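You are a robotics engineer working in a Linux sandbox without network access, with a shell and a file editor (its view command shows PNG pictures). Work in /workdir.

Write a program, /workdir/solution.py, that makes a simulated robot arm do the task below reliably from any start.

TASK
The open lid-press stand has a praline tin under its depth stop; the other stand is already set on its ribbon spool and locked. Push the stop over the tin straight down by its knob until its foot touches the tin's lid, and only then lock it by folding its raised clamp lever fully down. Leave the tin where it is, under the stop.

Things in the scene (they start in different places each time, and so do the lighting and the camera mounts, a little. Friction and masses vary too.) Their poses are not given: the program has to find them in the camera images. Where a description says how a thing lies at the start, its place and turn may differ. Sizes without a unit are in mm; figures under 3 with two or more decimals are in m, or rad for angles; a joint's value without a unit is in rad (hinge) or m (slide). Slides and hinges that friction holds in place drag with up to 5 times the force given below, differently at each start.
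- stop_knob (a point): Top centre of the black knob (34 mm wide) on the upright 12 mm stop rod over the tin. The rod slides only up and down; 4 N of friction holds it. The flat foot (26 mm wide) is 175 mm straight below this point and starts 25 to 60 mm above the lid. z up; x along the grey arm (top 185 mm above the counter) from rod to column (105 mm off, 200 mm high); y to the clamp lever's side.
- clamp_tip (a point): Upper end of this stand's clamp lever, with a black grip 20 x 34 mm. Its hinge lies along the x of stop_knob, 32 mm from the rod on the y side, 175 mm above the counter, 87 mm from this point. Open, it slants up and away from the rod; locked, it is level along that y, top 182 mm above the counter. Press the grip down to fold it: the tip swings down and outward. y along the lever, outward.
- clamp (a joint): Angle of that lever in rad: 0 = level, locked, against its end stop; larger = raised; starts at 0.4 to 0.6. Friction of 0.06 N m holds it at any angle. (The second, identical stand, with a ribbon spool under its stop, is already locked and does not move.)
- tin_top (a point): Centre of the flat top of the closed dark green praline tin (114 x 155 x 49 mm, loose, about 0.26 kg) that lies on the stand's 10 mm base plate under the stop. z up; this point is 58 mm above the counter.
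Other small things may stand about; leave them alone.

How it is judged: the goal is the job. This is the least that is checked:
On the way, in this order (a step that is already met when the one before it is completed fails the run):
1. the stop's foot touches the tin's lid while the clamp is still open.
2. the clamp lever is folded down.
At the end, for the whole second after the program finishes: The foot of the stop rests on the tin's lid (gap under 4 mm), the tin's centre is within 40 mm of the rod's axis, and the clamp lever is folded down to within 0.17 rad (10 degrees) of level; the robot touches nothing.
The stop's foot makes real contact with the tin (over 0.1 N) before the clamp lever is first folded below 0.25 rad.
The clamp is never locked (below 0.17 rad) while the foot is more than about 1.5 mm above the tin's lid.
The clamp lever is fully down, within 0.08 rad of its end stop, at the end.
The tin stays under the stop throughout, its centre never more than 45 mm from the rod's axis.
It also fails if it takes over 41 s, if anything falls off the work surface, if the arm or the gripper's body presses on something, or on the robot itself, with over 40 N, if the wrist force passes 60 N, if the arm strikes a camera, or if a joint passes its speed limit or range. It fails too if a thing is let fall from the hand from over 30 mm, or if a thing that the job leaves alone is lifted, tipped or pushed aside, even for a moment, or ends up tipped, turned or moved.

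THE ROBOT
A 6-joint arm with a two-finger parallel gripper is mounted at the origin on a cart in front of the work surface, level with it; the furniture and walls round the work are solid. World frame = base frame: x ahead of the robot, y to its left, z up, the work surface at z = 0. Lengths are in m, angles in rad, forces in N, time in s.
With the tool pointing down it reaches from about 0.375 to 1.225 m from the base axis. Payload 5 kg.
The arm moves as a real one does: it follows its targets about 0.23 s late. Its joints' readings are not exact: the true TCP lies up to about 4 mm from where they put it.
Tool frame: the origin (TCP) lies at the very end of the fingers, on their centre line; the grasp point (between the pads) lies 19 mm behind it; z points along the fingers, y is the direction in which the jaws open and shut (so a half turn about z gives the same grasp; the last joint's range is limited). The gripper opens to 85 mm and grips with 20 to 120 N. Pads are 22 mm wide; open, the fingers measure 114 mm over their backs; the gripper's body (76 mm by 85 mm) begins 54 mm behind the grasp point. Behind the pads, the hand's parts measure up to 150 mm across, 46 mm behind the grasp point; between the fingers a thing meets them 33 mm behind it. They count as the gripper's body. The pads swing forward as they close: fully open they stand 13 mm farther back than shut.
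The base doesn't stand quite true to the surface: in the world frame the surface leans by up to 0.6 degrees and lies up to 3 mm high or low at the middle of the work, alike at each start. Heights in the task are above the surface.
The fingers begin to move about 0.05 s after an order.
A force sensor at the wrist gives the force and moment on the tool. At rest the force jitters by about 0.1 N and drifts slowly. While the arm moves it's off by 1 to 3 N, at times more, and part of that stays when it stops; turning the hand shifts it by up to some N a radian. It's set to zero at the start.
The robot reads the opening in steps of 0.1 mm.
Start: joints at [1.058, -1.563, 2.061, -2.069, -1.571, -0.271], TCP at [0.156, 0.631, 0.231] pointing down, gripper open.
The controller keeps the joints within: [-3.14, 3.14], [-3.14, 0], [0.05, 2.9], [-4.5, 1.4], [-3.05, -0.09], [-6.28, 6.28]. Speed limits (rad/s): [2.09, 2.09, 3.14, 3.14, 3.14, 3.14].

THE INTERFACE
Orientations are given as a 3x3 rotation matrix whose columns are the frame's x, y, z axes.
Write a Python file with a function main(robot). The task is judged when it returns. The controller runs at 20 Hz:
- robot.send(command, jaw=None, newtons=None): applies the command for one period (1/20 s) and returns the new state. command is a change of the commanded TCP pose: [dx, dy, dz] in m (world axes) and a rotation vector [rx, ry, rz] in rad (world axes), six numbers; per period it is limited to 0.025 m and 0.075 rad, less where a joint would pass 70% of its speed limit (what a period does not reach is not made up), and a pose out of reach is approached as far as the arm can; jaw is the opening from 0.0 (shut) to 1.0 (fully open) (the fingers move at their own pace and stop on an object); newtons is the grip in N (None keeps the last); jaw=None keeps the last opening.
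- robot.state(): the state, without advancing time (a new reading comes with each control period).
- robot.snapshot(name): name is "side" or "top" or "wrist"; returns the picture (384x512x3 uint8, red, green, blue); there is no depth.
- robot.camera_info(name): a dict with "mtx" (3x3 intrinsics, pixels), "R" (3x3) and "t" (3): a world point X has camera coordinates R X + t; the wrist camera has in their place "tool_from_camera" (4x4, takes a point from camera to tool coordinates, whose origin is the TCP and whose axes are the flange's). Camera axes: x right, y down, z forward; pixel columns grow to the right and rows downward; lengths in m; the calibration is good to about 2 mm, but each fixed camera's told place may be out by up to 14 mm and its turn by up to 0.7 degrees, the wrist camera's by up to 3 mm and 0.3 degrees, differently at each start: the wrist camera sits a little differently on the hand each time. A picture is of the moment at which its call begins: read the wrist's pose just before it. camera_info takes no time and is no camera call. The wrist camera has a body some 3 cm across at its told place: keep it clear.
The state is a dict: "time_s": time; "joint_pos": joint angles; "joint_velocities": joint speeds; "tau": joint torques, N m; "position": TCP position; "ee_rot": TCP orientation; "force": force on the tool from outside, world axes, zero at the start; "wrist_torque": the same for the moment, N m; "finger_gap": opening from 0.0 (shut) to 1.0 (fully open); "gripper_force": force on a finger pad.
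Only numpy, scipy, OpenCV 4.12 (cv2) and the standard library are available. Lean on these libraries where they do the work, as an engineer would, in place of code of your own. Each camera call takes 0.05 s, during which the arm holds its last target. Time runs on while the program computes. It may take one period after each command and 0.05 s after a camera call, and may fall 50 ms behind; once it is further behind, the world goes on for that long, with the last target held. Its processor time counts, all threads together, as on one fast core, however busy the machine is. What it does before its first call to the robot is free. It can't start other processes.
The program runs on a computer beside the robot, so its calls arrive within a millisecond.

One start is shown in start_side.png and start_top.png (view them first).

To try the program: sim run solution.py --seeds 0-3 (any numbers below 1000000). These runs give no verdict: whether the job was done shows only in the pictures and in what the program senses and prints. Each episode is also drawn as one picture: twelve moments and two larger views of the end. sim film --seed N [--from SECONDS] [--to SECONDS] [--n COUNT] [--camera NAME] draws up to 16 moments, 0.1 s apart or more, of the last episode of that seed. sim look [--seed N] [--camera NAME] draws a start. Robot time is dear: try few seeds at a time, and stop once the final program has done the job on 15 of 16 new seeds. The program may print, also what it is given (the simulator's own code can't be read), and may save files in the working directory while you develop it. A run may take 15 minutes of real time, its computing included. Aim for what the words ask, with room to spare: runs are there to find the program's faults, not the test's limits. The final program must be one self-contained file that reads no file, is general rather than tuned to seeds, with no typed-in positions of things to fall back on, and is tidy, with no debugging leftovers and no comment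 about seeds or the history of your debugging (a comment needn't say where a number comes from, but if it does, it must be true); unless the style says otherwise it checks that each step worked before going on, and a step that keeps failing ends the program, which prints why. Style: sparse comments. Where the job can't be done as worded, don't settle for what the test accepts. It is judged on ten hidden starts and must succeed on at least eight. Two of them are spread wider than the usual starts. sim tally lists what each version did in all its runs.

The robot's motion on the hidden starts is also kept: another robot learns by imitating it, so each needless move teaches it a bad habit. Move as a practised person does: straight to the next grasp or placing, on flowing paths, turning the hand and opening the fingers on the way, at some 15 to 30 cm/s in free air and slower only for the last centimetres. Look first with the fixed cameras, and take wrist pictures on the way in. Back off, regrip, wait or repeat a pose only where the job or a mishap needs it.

```bash
cd /workdir; ls -la; sim --help; nproc
```

View /workdir/start_side.png

View /workdir/start_top.png

```text
total 532
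drwxr-xr-x  3 agent agent   4096 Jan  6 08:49 .
drwxr-xr-x 23 root  root    4096 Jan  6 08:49 ..
drwxr-xr-x  2 agent agent   4096 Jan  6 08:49 pics
-rw-r--r--  1 agent agent 233586 Jan  1  1970 start_side.png
-rw-r--r--  1 agent agent 294488 Jan  1  1970 start_top.png
usage: sim [-h] {run,look,film,tally} ...

positional arguments:
  {run,look,film,tally}

options:
  -h, --help            show this help message and exit
4
```

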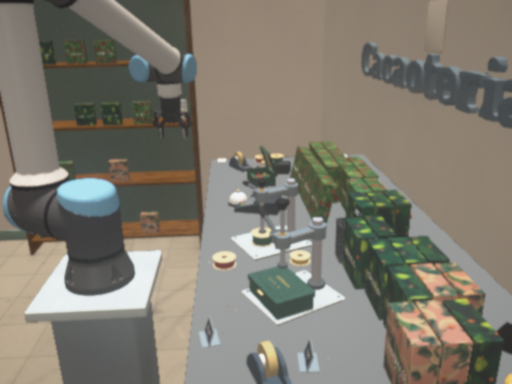

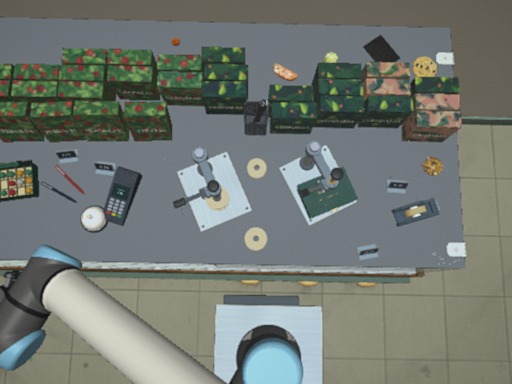

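```bash
cd /workdir; ls -la pics; for c in run look film tally; do sim $c --help; done; for s in 0 1 2 3; do sim look --seed $s; done; python3 -c "import numpy,scipy,cv2;print(numpy.__version__,scipy.__version__,cv2.__version__)"
```

```text
total 8
drwxr-xr-x 2 agent agent 4096 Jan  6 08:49 .
drwxr-xr-x 3 agent agent 4096 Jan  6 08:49 ..
usage: sim run [-h] [--seeds SEEDS] [--film] program

positional arguments:
  program

options:
  -h, --help     show this help message and exit
  --seeds SEEDS
  --film
usage: sim look [-h] [--seed SEED] [--camera CAMERA]

options:
  -h, --help       show this help message and exit
  --seed SEED
  --camera CAMERA
usage: sim film [-h] [--seed SEED] [--from START] [--to STOP] [--n N]
                [--camera CAMERA]

options:
  -h, --help       show this help message and exit
  --seed SEED
  --from START
  --to STOP
  --n N
  --camera CAMERA
usage: sim tally [-h] [program]

positional arguments:
  program

options:
  -h, --help  show this help message and exit
picture: /workdir/pics/look_1.png
picture: /workdir/pics/look_2.png
picture: /workdir/pics/look_3.png
picture: /workdir/pics/look_4.png
2.3.5 1.16.1 4.12.0
```

View /workdir/pics/look_1.png

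View /workdir/pics/look_2.png

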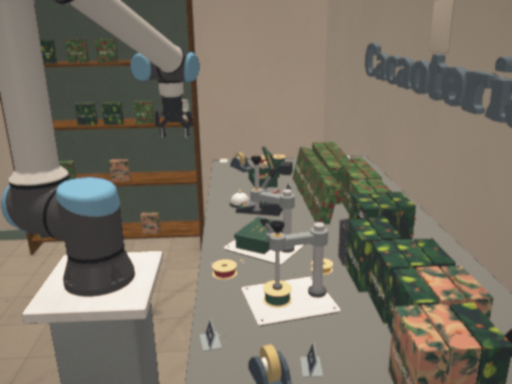

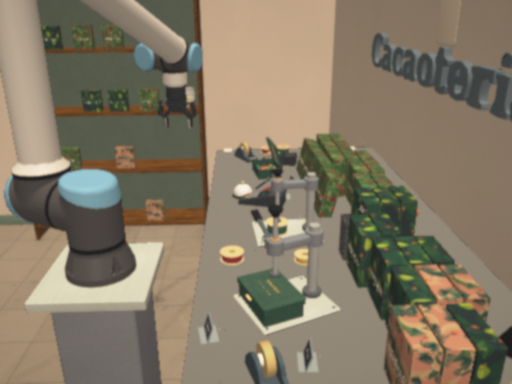

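```bash
cd /workdir; mkdir -p d; cat > cap.py <<'E'
import numpy as np, cv2, pickle, os, time
def main(robot):
    d={'state':robot.state()}
    for n in ('top','side','wrist'):
        d[n]=robot.snapshot(n); d[n+'_info']=robot.camera_info(n)
    pickle.dump(d,open('/workdir/d/cap_%d.pkl'%time.time_ns(),'wb'))
    np.set_printoptions(precision=4,suppress=True)
    print({k:v for k,v in d.items() if k not in('top','side','wrist')})
E
time sim run cap.py --seeds 0; ls d
```

```text
seed 0: ran (1.45 s)
  peaks (forces smoothed over 0.04 s; joint_speed as a share of its limit): {'wrist_N': 0.03, 'joint_speed': 0.0}
  printed:
    {'state': {'time_s': 0.0, 'joint_pos': array([ 1.058 , -1.5633,  2.0612, -2.0688, -1.5708, -0.271 ]), 'joint_velocities': array([ 0.0006, -0.0004, -0.0012, -0.0002, -0.0004, -0.    ]), 'tau': array([  0.0194, -41.8136, -41.6669,  -4.1514,  -0.0058,   0.0097]), 'position': array([0.1557, 0.6311, 0.2313]), 'ee_rot': array([[ 0.2394,  0.9709,  0.0001],
           [ 0.9709, -0.2394,  0.0001],
           [ 0.0001,  0.    , -1.    ]]), 'force': array([0., 0., 0.]), 'wrist_torque': array([-0.    , -0.0004,  0.0003]), 'gripper_force': 0.0, 'finger_gap': 1.0001405152224825}, 'top_info': {'mtx': array([[490.966 ,   0.    , 254.8819],
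           [  0.    , 490.966 , 193.0415],
           [  0.    ,   0.    ,   1.    ]]), 'R': array([[-0.0031, -1.    ,  0.0061],
           [-0.9864,  0.002 , -0.1646],
           [ 0.1646, -0.0065, -0.9863]]), 't': array([0.0849, 0.4788, 1.4509])}, 'side_info': {'mtx': array([[473.1108,   0.    , 252.3932],
           [  0.    , 473.1108, 193.1523],
           [  0.    ,   0.    ,   1.    ]]), 'R': array([[ 0.9986, -0.0462, -0.0263],
           [-0.0401, -0.3322, -0.9424],
           [ 0.0348,  0.9421, -0.3336]]), 't': array([-0.4171,  0.2374,  1.3067])}, 'wrist_info': {'mtx': array([[267.2511,   0.    , 259.5665],
           [  0.    , 267.2511, 191.4259],
           [  0.    ,   0.    ,   1.    ]]), 'tool_from_camera': array([[ 0.0002, -0.9481, -0.3179,  0.0812],
           [ 1.    ,  0.0004, -0.0005, -0.0116],
           [ 0.0006, -0.3179,  0.9481, -0.144 ],
           [ 0.    ,  0.    ,  0.    ,  1.    ]])}}
1 run
cap_1799225500091076894.pkl

real	0m15.810s
user	0m0.053s
sys	0m0.017s
```

```bash
cd /workdir; sed -i '/print({/d' cap.py; sim run cap.py --seeds 1-11 | grep -c ran; i=0; for f in $(ls d/cap_*|sort); do mv $f d/s$i.pkl; i=$((i+1)); done
python3 -c "
import pickle,cv2,numpy as np
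D=[pickle.load(open('d/s%d.pkl'%i,'rb')) for i in range(12)]
T=[cv2.resize(d['top'][110:270,130:410],None,fx=2,fy=2,interpolation=cv2.INTER_CUBIC) for d in D]
cv2.imwrite('m.png',np.vstack([np.hstack(T[i:i+3]) for i in range(0,12,3)])[...,::-1])
T=[cv2.resize(d['side'][160:340,190:370],None,fx=2.4,fy=2.4,interpolation=cv2.INTER_CUBIC) for d in D]
cv2.imwrite('m2.png',np.vstack([np.hstack(T[i:i+4]) for i in range(0,12,4)])[...,::-1])
cv2.imwrite('m3.png',D[0]['wrist'][...,::-1])
for d in D:
  print([np.round(-d[n+'_info']['R'].T@d[n+'_info']['t'],3) for n in ('top','side')])
"
```

View /workdir/m.png

View /workdir/m2.png

View /workdir/m3.png

```text
11
[array([0.234, 0.093, 1.509]), array([ 0.381, -1.171,  0.649])]
[array([0.224, 0.086, 1.499]), array([ 0.398, -1.167,  0.673])]
[array([0.217, 0.074, 1.536]), array([ 0.406, -1.167,  0.669])]
[array([0.231, 0.075, 1.53 ]), array([ 0.38 , -1.166,  0.667])]
[array([0.227, 0.084, 1.492]), array([ 0.388, -1.169,  0.674])]
[array([0.203, 0.082, 1.525]), array([ 0.406, -1.177,  0.662])]
[array([0.207, 0.066, 1.528]), array([ 0.38, -1.17,  0.68])]
[array([0.222, 0.092, 1.496]), array([ 0.38 , -1.186,  0.647])]
[array([0.203, 0.085, 1.524]), array([ 0.406, -1.167,  0.67 ])]
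[array([0.205, 0.081, 1.529]), array([ 0.397, -1.188,  0.654])]
[array([0.218, 0.073, 1.531]), array([ 0.395, -1.144,  0.654])]
[array([0.201, 0.08 , 1.5  ]), array([ 0.389, -1.175,  0.662])]
```

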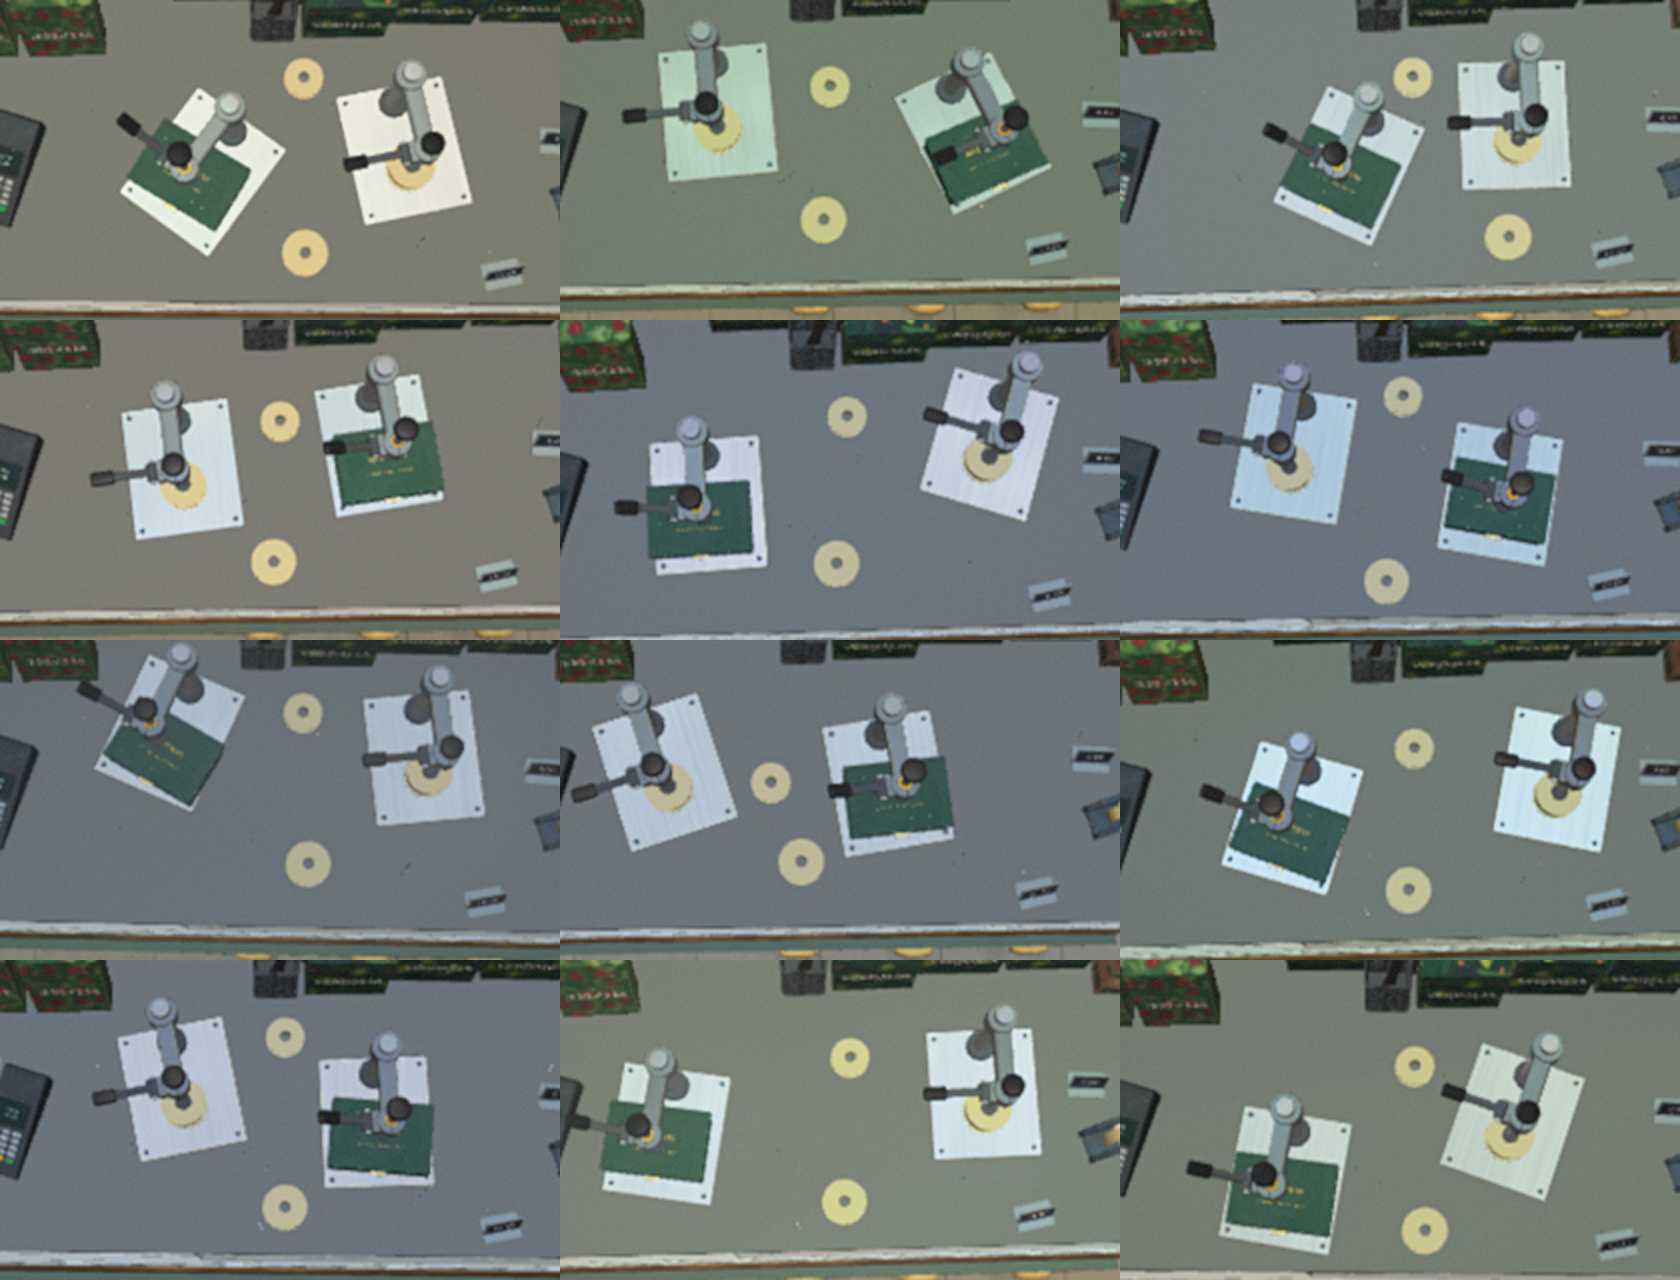

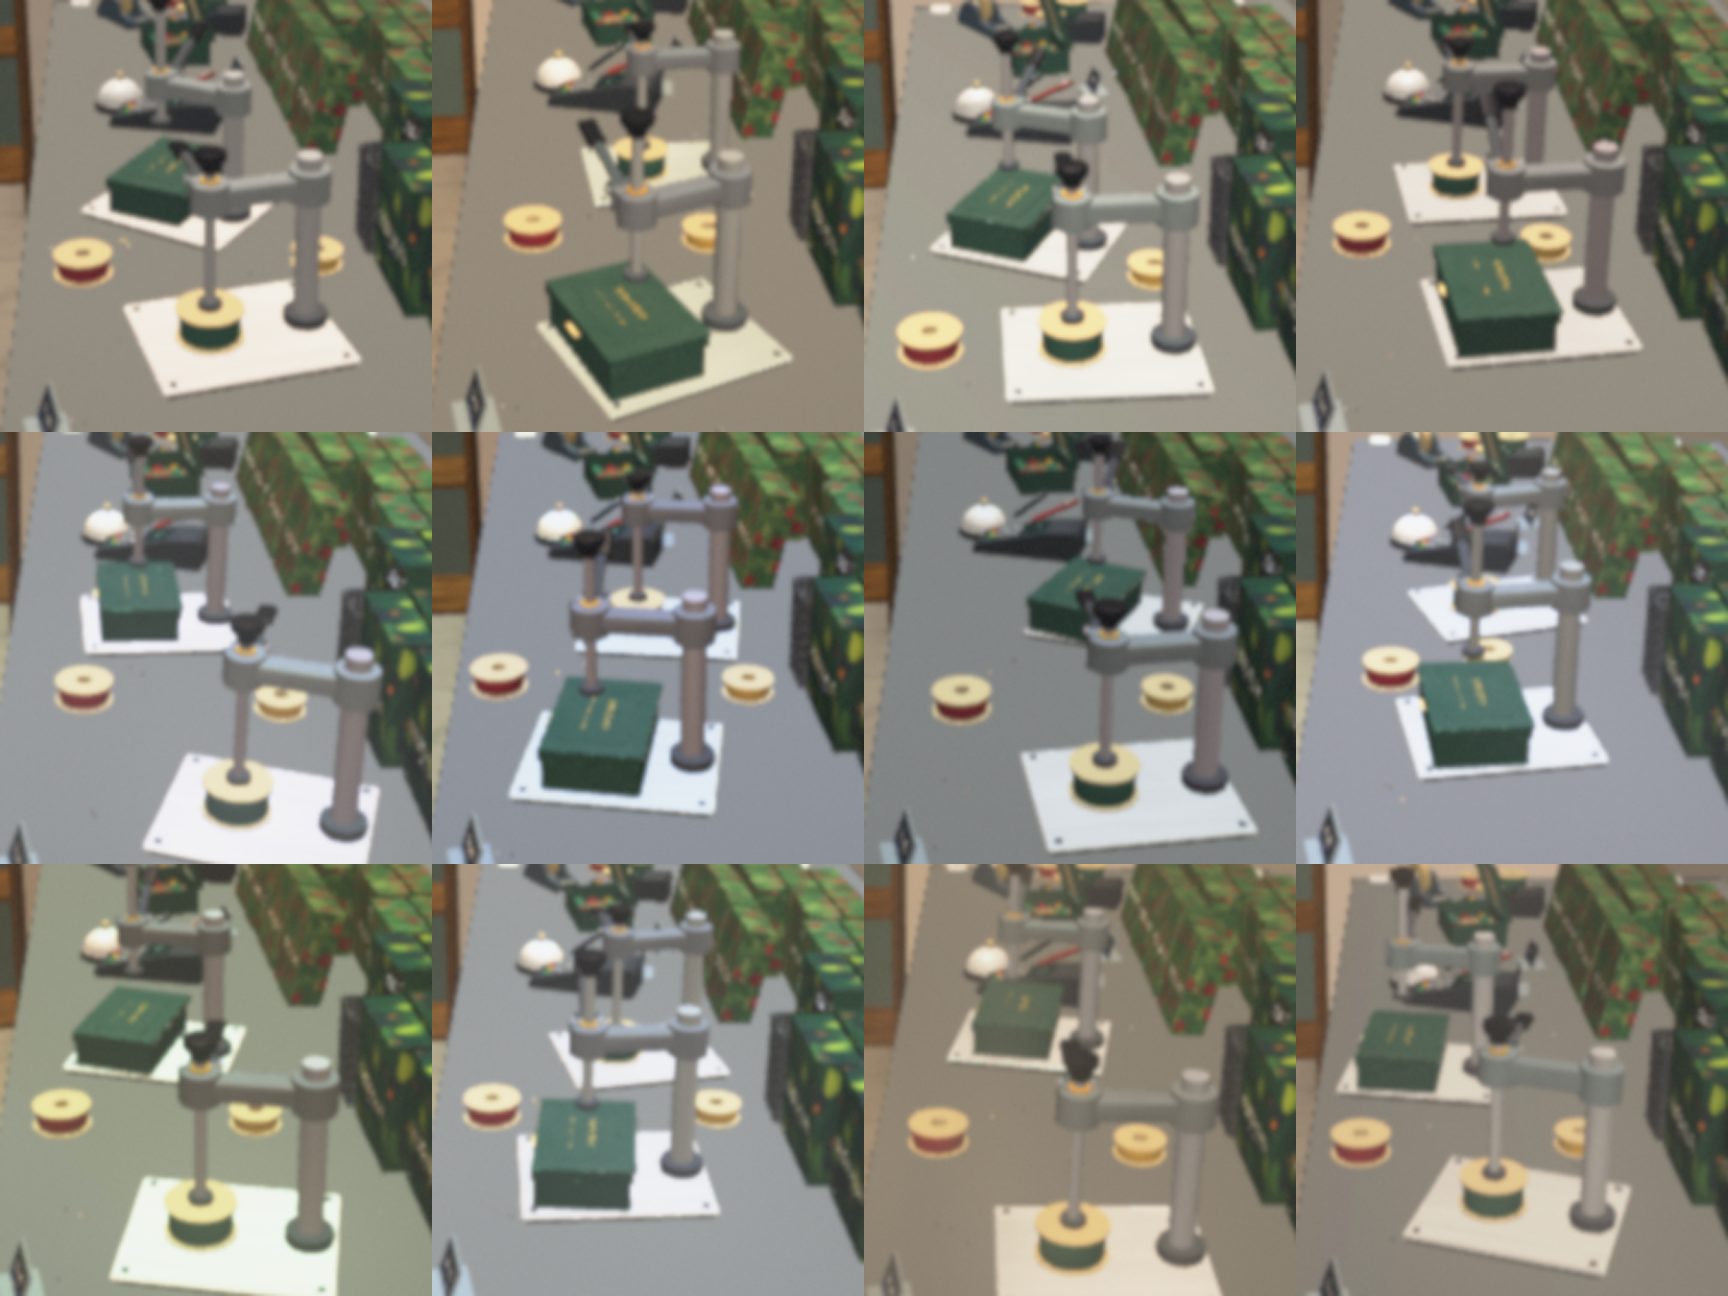

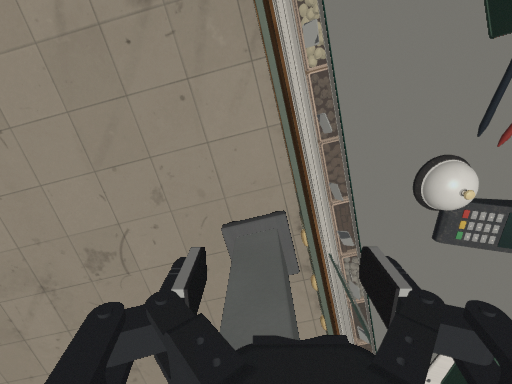

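```bash
cd /workdir; cat > r.py <<'E'
import pickle,cv2,numpy as np
D=[pickle.load(open('d/s%d.pkl'%i,'rb')) for i in range(12)]
def rect(d,z,x0=0.95,y0=0.6,res=0.002,size=(600,330)):
    i=d['top_info'];P=i['mtx']@np.c_[i['R'],i['t']]
    A=np.array([[0,-res,x0],[-res,0,y0],[0,0,z],[0,0,1]])
    return cv2.warpPerspective(d['top'],P@A,size,flags=cv2.WARP_INVERSE_MAP|cv2.INTER_CUBIC)
cv2.imwrite('m.png',np.vstack([rect(D[i],0.01,0.8,0.4,0.0005,(1600,800)) for i in (2,4)])[...,::-1])
o=[]
for d in D:
    im=rect(d,0.058).astype(np.float32)
    med=np.median(im[130:270,150:450].reshape(-1,3),0);print(med)
    n=im/med
    g=(n[...,1]-n[...,0])/(n[...,1]+n[...,0]+0.1)
    o.append(np.clip(g*600,0,255))
cv2.imwrite('m2.png',np.vstack([np.hstack(o[i:i+3]) for i in range(0,12,3)]))
E
python3 r.py
```

View /workdir/m.png

View /workdir/m2.png

```text
[125. 126. 115.]
[114. 126. 110.]
[120. 128. 126.]
[124. 124. 116.]
[109. 118. 126.]
[105. 116. 127.]
[105. 113. 120.]
[109. 116. 122.]
[110. 122. 117.]
[107. 116. 124.]
[125. 131. 119.]
[117. 124. 115.]
[ WARN:0@0.406] global loadsave.cpp:1063 imwrite_ Unsupported depth image for selected encoder is fallbacked to CV_8U.
```

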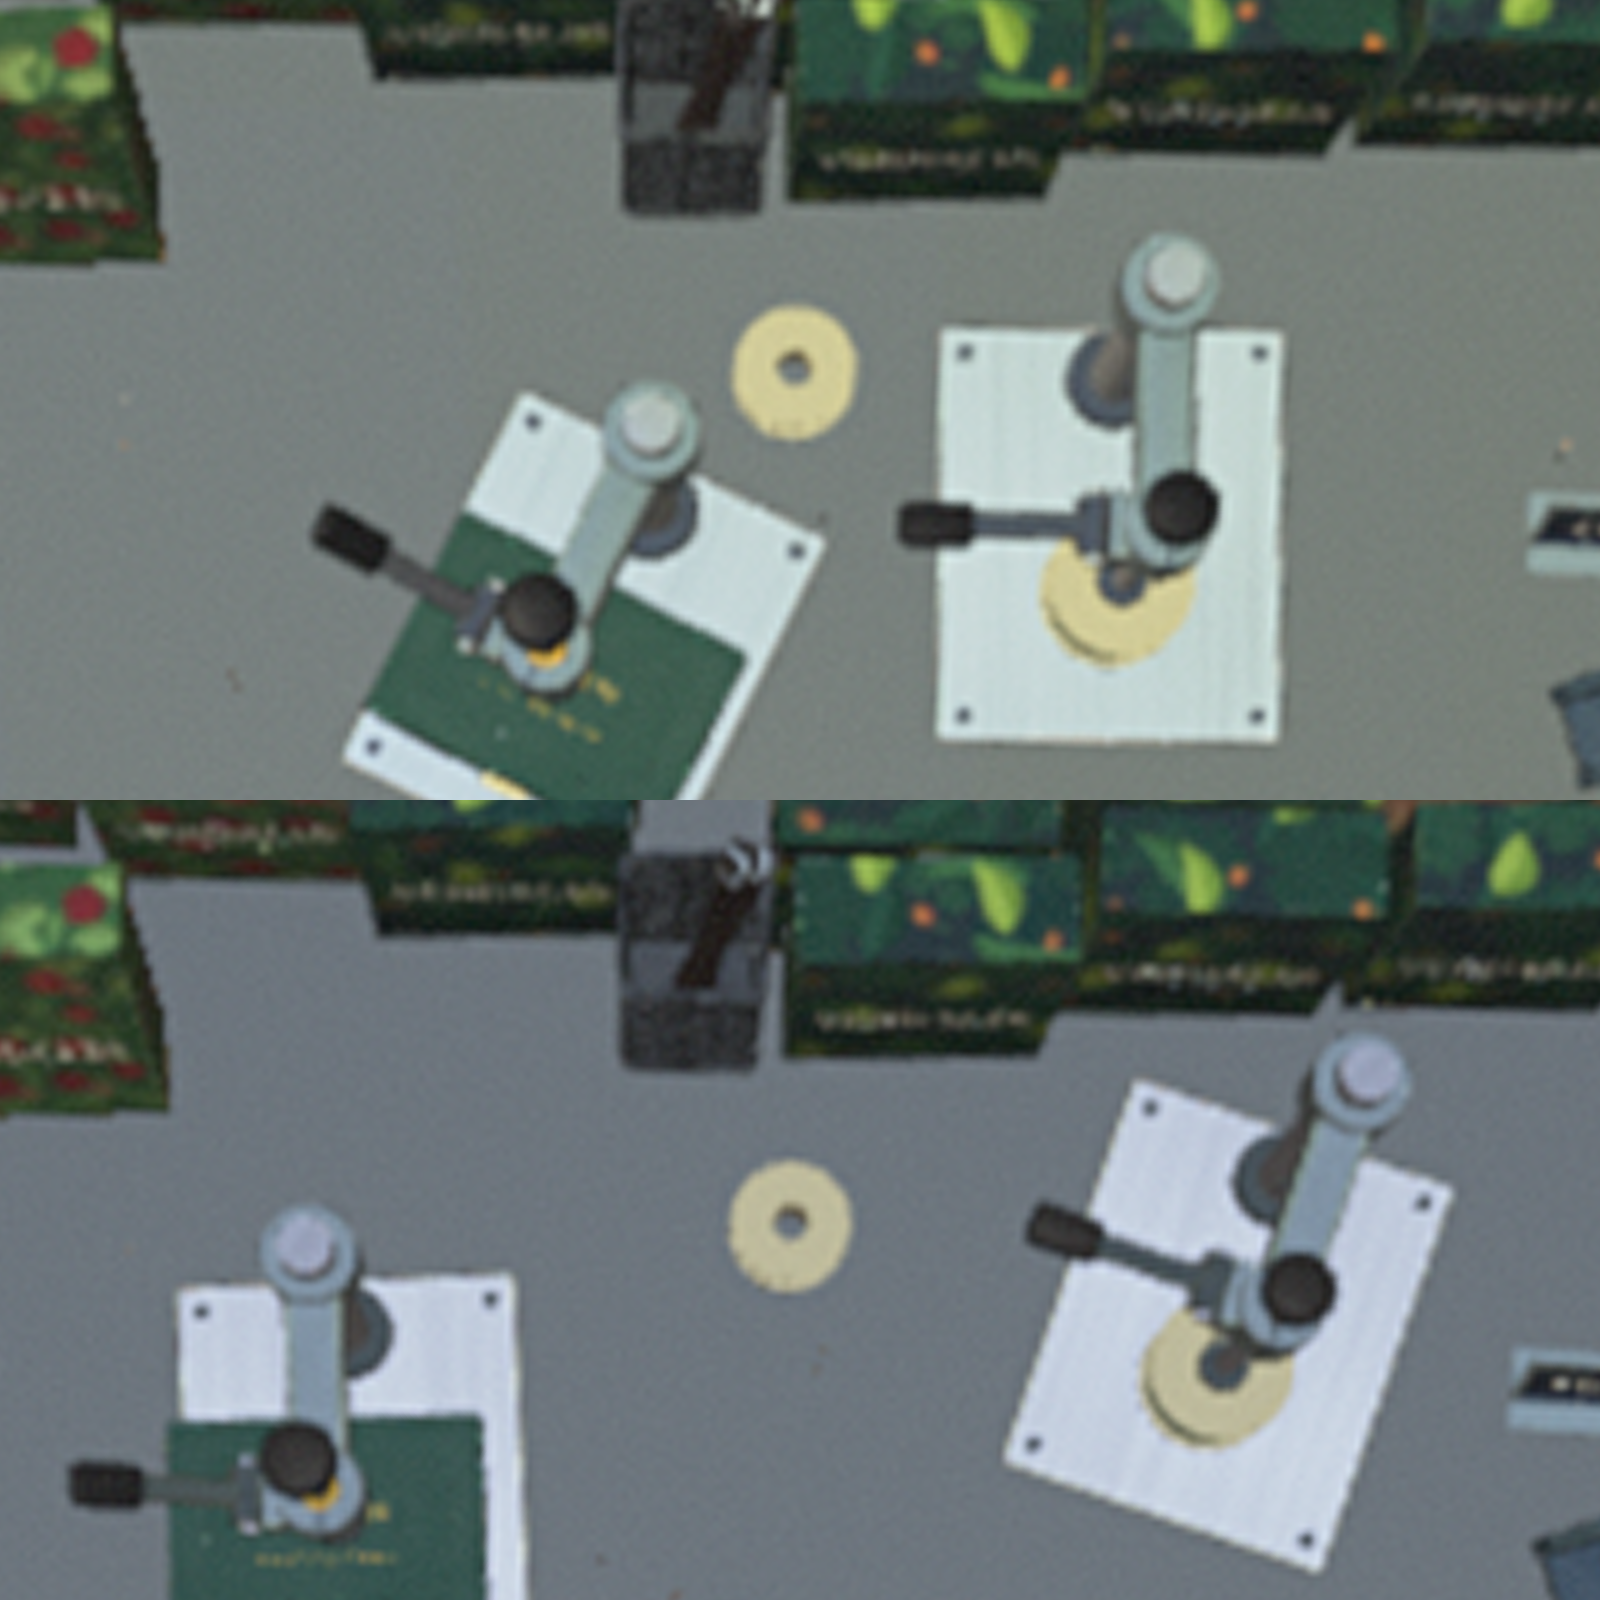

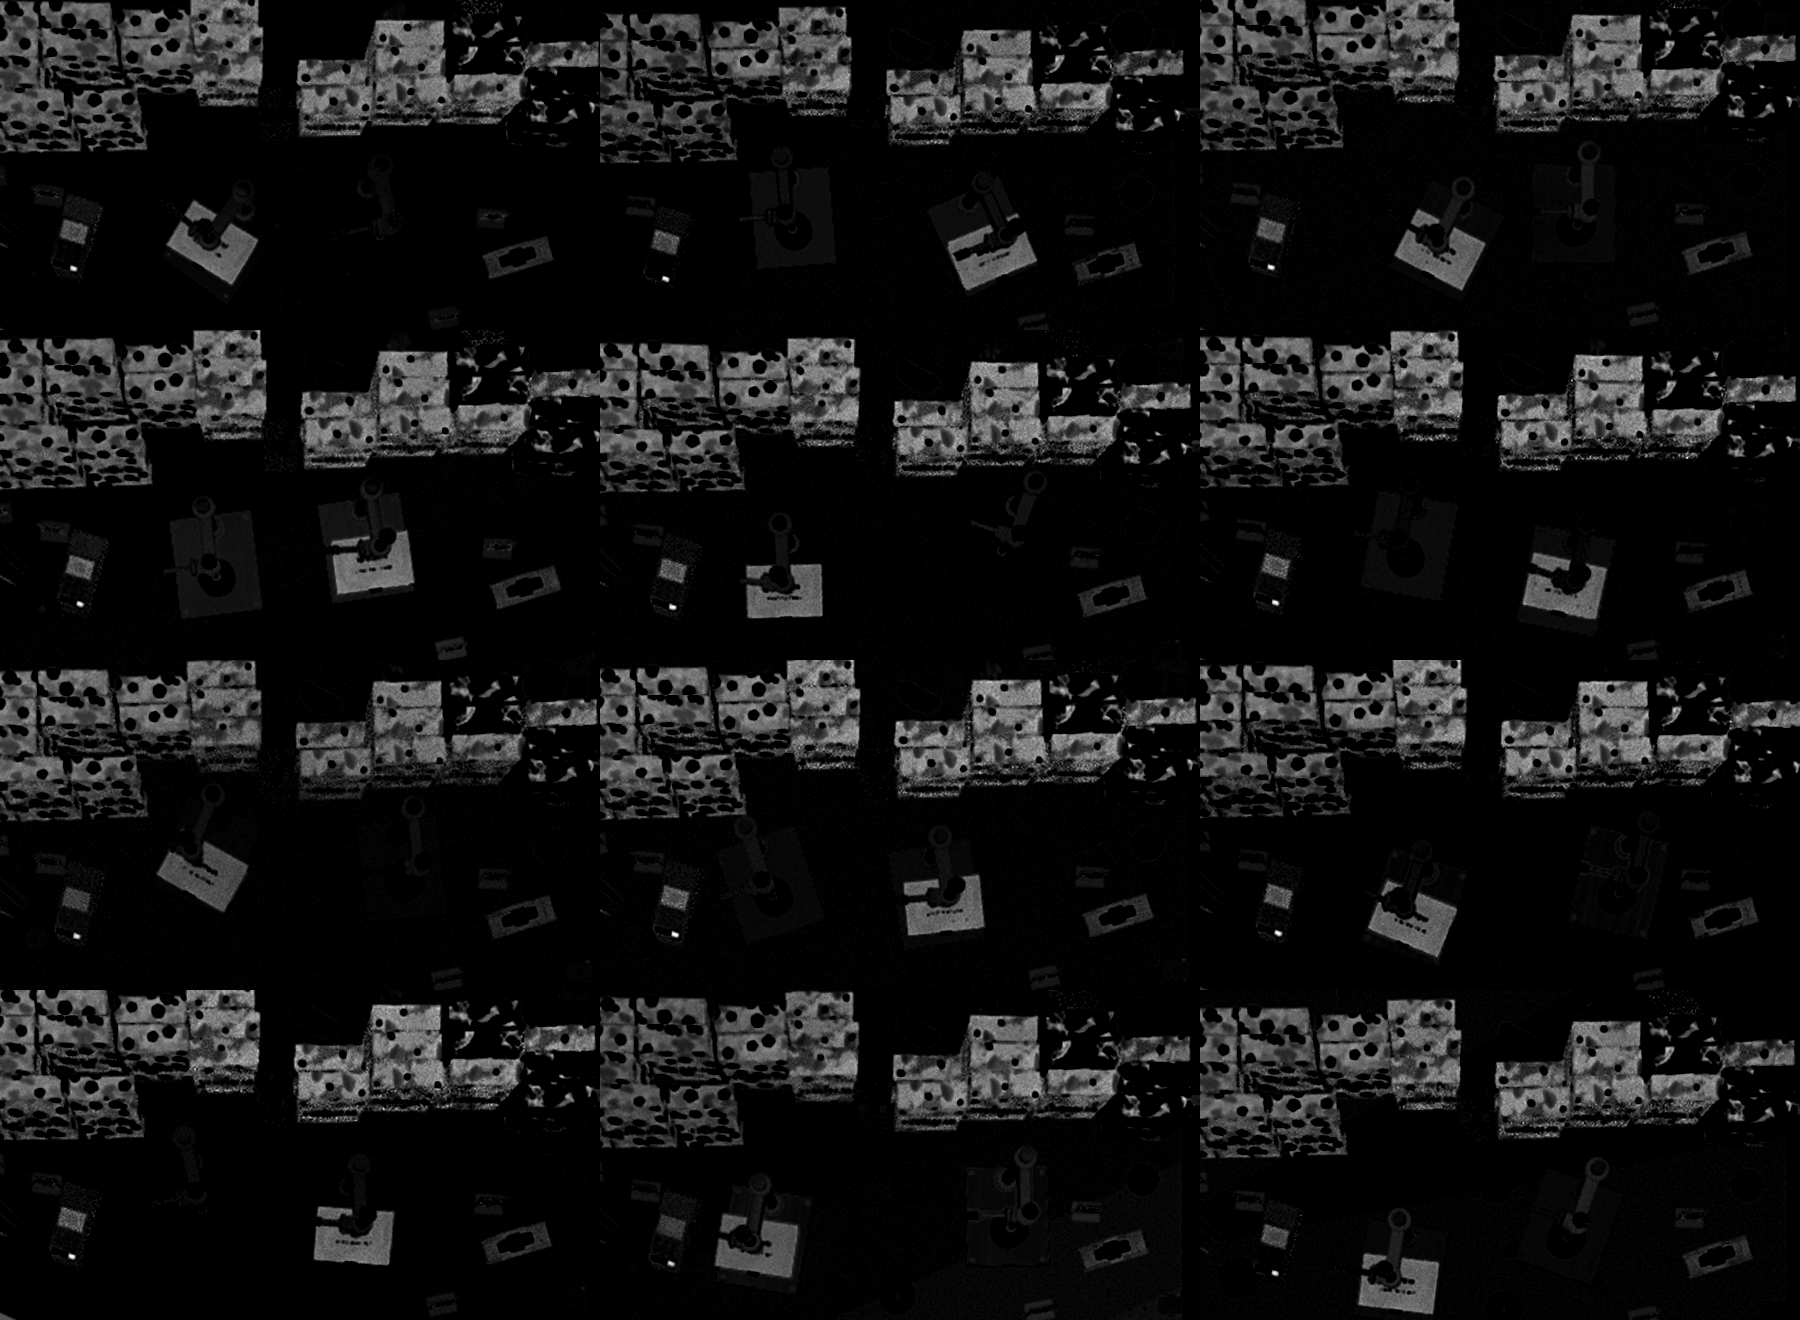

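```bash
cd /workdir; cat > top.py <<'E'
import cv2
import numpy as np
from scipy.spatial.transform import Rotation

PLATE_Z, LID_Z = 0.010, 0.058
PLATE_X, PLATE_Y = (-0.075, 0.130), 0.085
TIN_AREA = 0.114 * 0.155
KNOB_DOWN_Z = LID_Z + 0.175
KNOB_START_Z = KNOB_DOWN_Z + 0.0425
HINGE_Y, HINGE_Z, GRIP_R = 0.032, 0.175, 0.070

class Failure(Exception):
    pass

class View:
    def __init__(self, image, mtx, rot, t):
        self.image, self.mtx, self.rot, self.t = image, mtx, rot, t
        self.centre = -rot.T @ t

    def project(self, points):
        p = (points @ self.rot.T + self.t) @ self.mtx.T
        return p[..., :2] / p[..., 2:]

    def on_level(self, pixel, z):
        ray = self.rot.T @ np.linalg.solve(self.mtx, [*pixel, 1.0])
        return self.centre + ray * (z - self.centre[2]) / ray[2]

def place(poses, points):
    x, y, yaw = (np.asarray(poses)[..., i, None] for i in range(3))
    px, py, pz = np.asarray(points, float).T
    c, s = np.cos(yaw), np.sin(yaw)
    return np.stack(np.broadcast_arrays(x + c * px - s * py, y + s * px + c * py, pz), -1)

def grid(*axes):
    return np.stack(np.meshgrid(*axes, indexing="ij"), -1).reshape(-1, len(axes))

def sample(image, pixels):
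    return cv2.remap(image, pixels.astype(np.float32), None, cv2.INTER_LINEAR)

def find_stand(view):
    rgb = cv2.GaussianBlur(view.image.astype(np.float32), (0, 0), 0.7)
    u, v = view.project(grid(np.linspace(0.4, 0.75, 30), np.linspace(-0.4, 0.4, 30), [0.0])).astype(int).T
    rgb /= np.median(rgb[v.clip(0, 383), u.clip(0, 511)], axis=0)
    grey = rgb.mean(2)
    green = ((rgb[..., 1] - rgb[..., 0]) / (rgb[..., 1] + rgb[..., 0] + 0.1) > 0.09) & (grey > 0.3)
    white = np.clip((rgb.min(2) - 1.1) / 0.25, 0, 1)
    black = np.clip((0.75 - rgb.max(2)) / 0.35, 0, 1) * ~green
    lid = cv2.morphologyEx(green.astype(np.uint8), cv2.MORPH_OPEN, np.ones((3, 3)))
    lid = cv2.morphologyEx(lid, cv2.MORPH_CLOSE, np.ones((7, 7)))
    rear, front = PLATE_X[1], PLATE_X[0]
    sides = lambda xs, y: grid(xs, [-y, y], [PLATE_Z])
    ends = lambda x: grid([x], [-0.06, -0.04, 0.04, 0.06], [PLATE_Z])
    inside = np.vstack([sides([0.08, 0.09, 0.1], PLATE_Y - 0.005), sides([0.085, 0.11], 0.05), ends(rear - 0.005), ends(front + 0.005)])
    outside = np.vstack([sides([-0.06, 0, 0.08, 0.1, 0.12], PLATE_Y + 0.005), ends(rear + 0.005), ends(front - 0.005)])
    knob = grid([-0.008, 0, 0.008], [-0.008, 0, 0.008], [KNOB_START_Z])
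    grip = np.array([[x, HINGE_Y + r * np.cos(0.5), HINGE_Z + r * np.sin(0.5) + 0.005] for x in (-0.004, 0.004) for r in (0.06, 0.07, 0.08)])
    parts = [(white, inside, 2), (1 - white, outside, 2), (black, knob, 1), (black, grip, 1)]

    def best(poses):
        score = sum(w * sample(m, view.project(place(poses, p))).mean(1) for m, p, w in parts) / 6
        return score.max(), poses[score.argmax()]

    found = []
    for contour in cv2.findContours(lid, cv2.RETR_EXTERNAL, cv2.CHAIN_APPROX_SIMPLE)[0]:
        outline = np.array([view.on_level(p, LID_Z)[:2] for p in cv2.convexHull(contour)[:, 0]], np.float32)
        centre, size, _ = cv2.minAreaRect(outline)
        if not 0.45 < size[0] * size[1] / TIN_AREA < 1.7:
            continue
        span = np.linspace(-0.04, 0.04, 11)
        score, pose = best([*centre, 0] + grid(span, span, np.radians(np.arange(-180, 180, 7.5))))
        for step in (0.003, 0.001):
            span = np.arange(-3, 4) * step
            score, pose = best(pose + grid(span, span, span * 10))
        found.append((score, pose))
    print([round(float(f[0]),2) for f in found])
    score, pose = max(found, key=lambda f: f[0], default=(0, None))
    if score < 0.65:
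        raise Failure("no stand with a tin under it in the overhead picture")
    return pose
E
cat > t1.py <<'E'
from top import *
import pickle,time
o=[]
for i in range(12):
    d=pickle.load(open('d/s%d.pkl'%i,'rb'));c=d['top_info']
    v=View(d['top'],c['mtx'],c['R'],c['t']);t=time.process_time();p=find_stand(v);print(i,p.round(3),round(time.process_time()-t,3))
    im=cv2.resize(d['top'],None,fx=2,fy=2,interpolation=cv2.INTER_CUBIC)
    for q in v.project(place(p,[[0,0,.275],[.105,0,.2],[0,.093,.213],[.13,.085,.01],[.13,-.085,.01],[-.075,.085,.01],[-.075,-.085,.01]])):
        cv2.circle(im,tuple((q*2+.5).round().astype(int)),2,(255,0,0),-1)
    o.append(im[220:540,260:820])
cv2.imwrite('m.png',np.vstack([np.hstack(o[i:i+3]) for i in range(0,12,3)])[...,::-1])
E
python3 t1.py
```

View /workdir/m.png

```text
[0.67, 0.59, 0.95]
0 [ 0.455  0.174 -0.634] 0.26
[0.57, 0.66, 0.92]
1 [ 0.459 -0.183  0.433] 0.25
[0.58, 0.65, 0.97]
2 [ 0.45   0.12  -0.453] 0.267
[0.61, 0.67, 0.9]
3 [ 0.496 -0.142  0.161] 0.267
[0.53, 0.63, 0.94]
4 [0.429 0.22  0.04 ] 0.266
[0.64, 0.55, 0.9]
5 [ 0.429 -0.133 -0.191] 0.266
[0.62, 0.54, 0.86]
6 [ 0.543  0.203 -0.383] 0.273
[0.48, 0.65, 0.89]
7 [ 0.461 -0.083  0.171] 0.267
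[0.65, 0.9]
8 [ 0.438  0.182 -0.302] 0.194
[0.62, 0.55, 0.91]
9 [ 0.462 -0.107  0.04 ] 0.271
[0.58, 0.56, 0.9]
10 [ 0.43   0.281 -0.161] 0.264
[0.57, 0.54, 0.99]
11 [ 0.363  0.207 -0.141] 0.261
```

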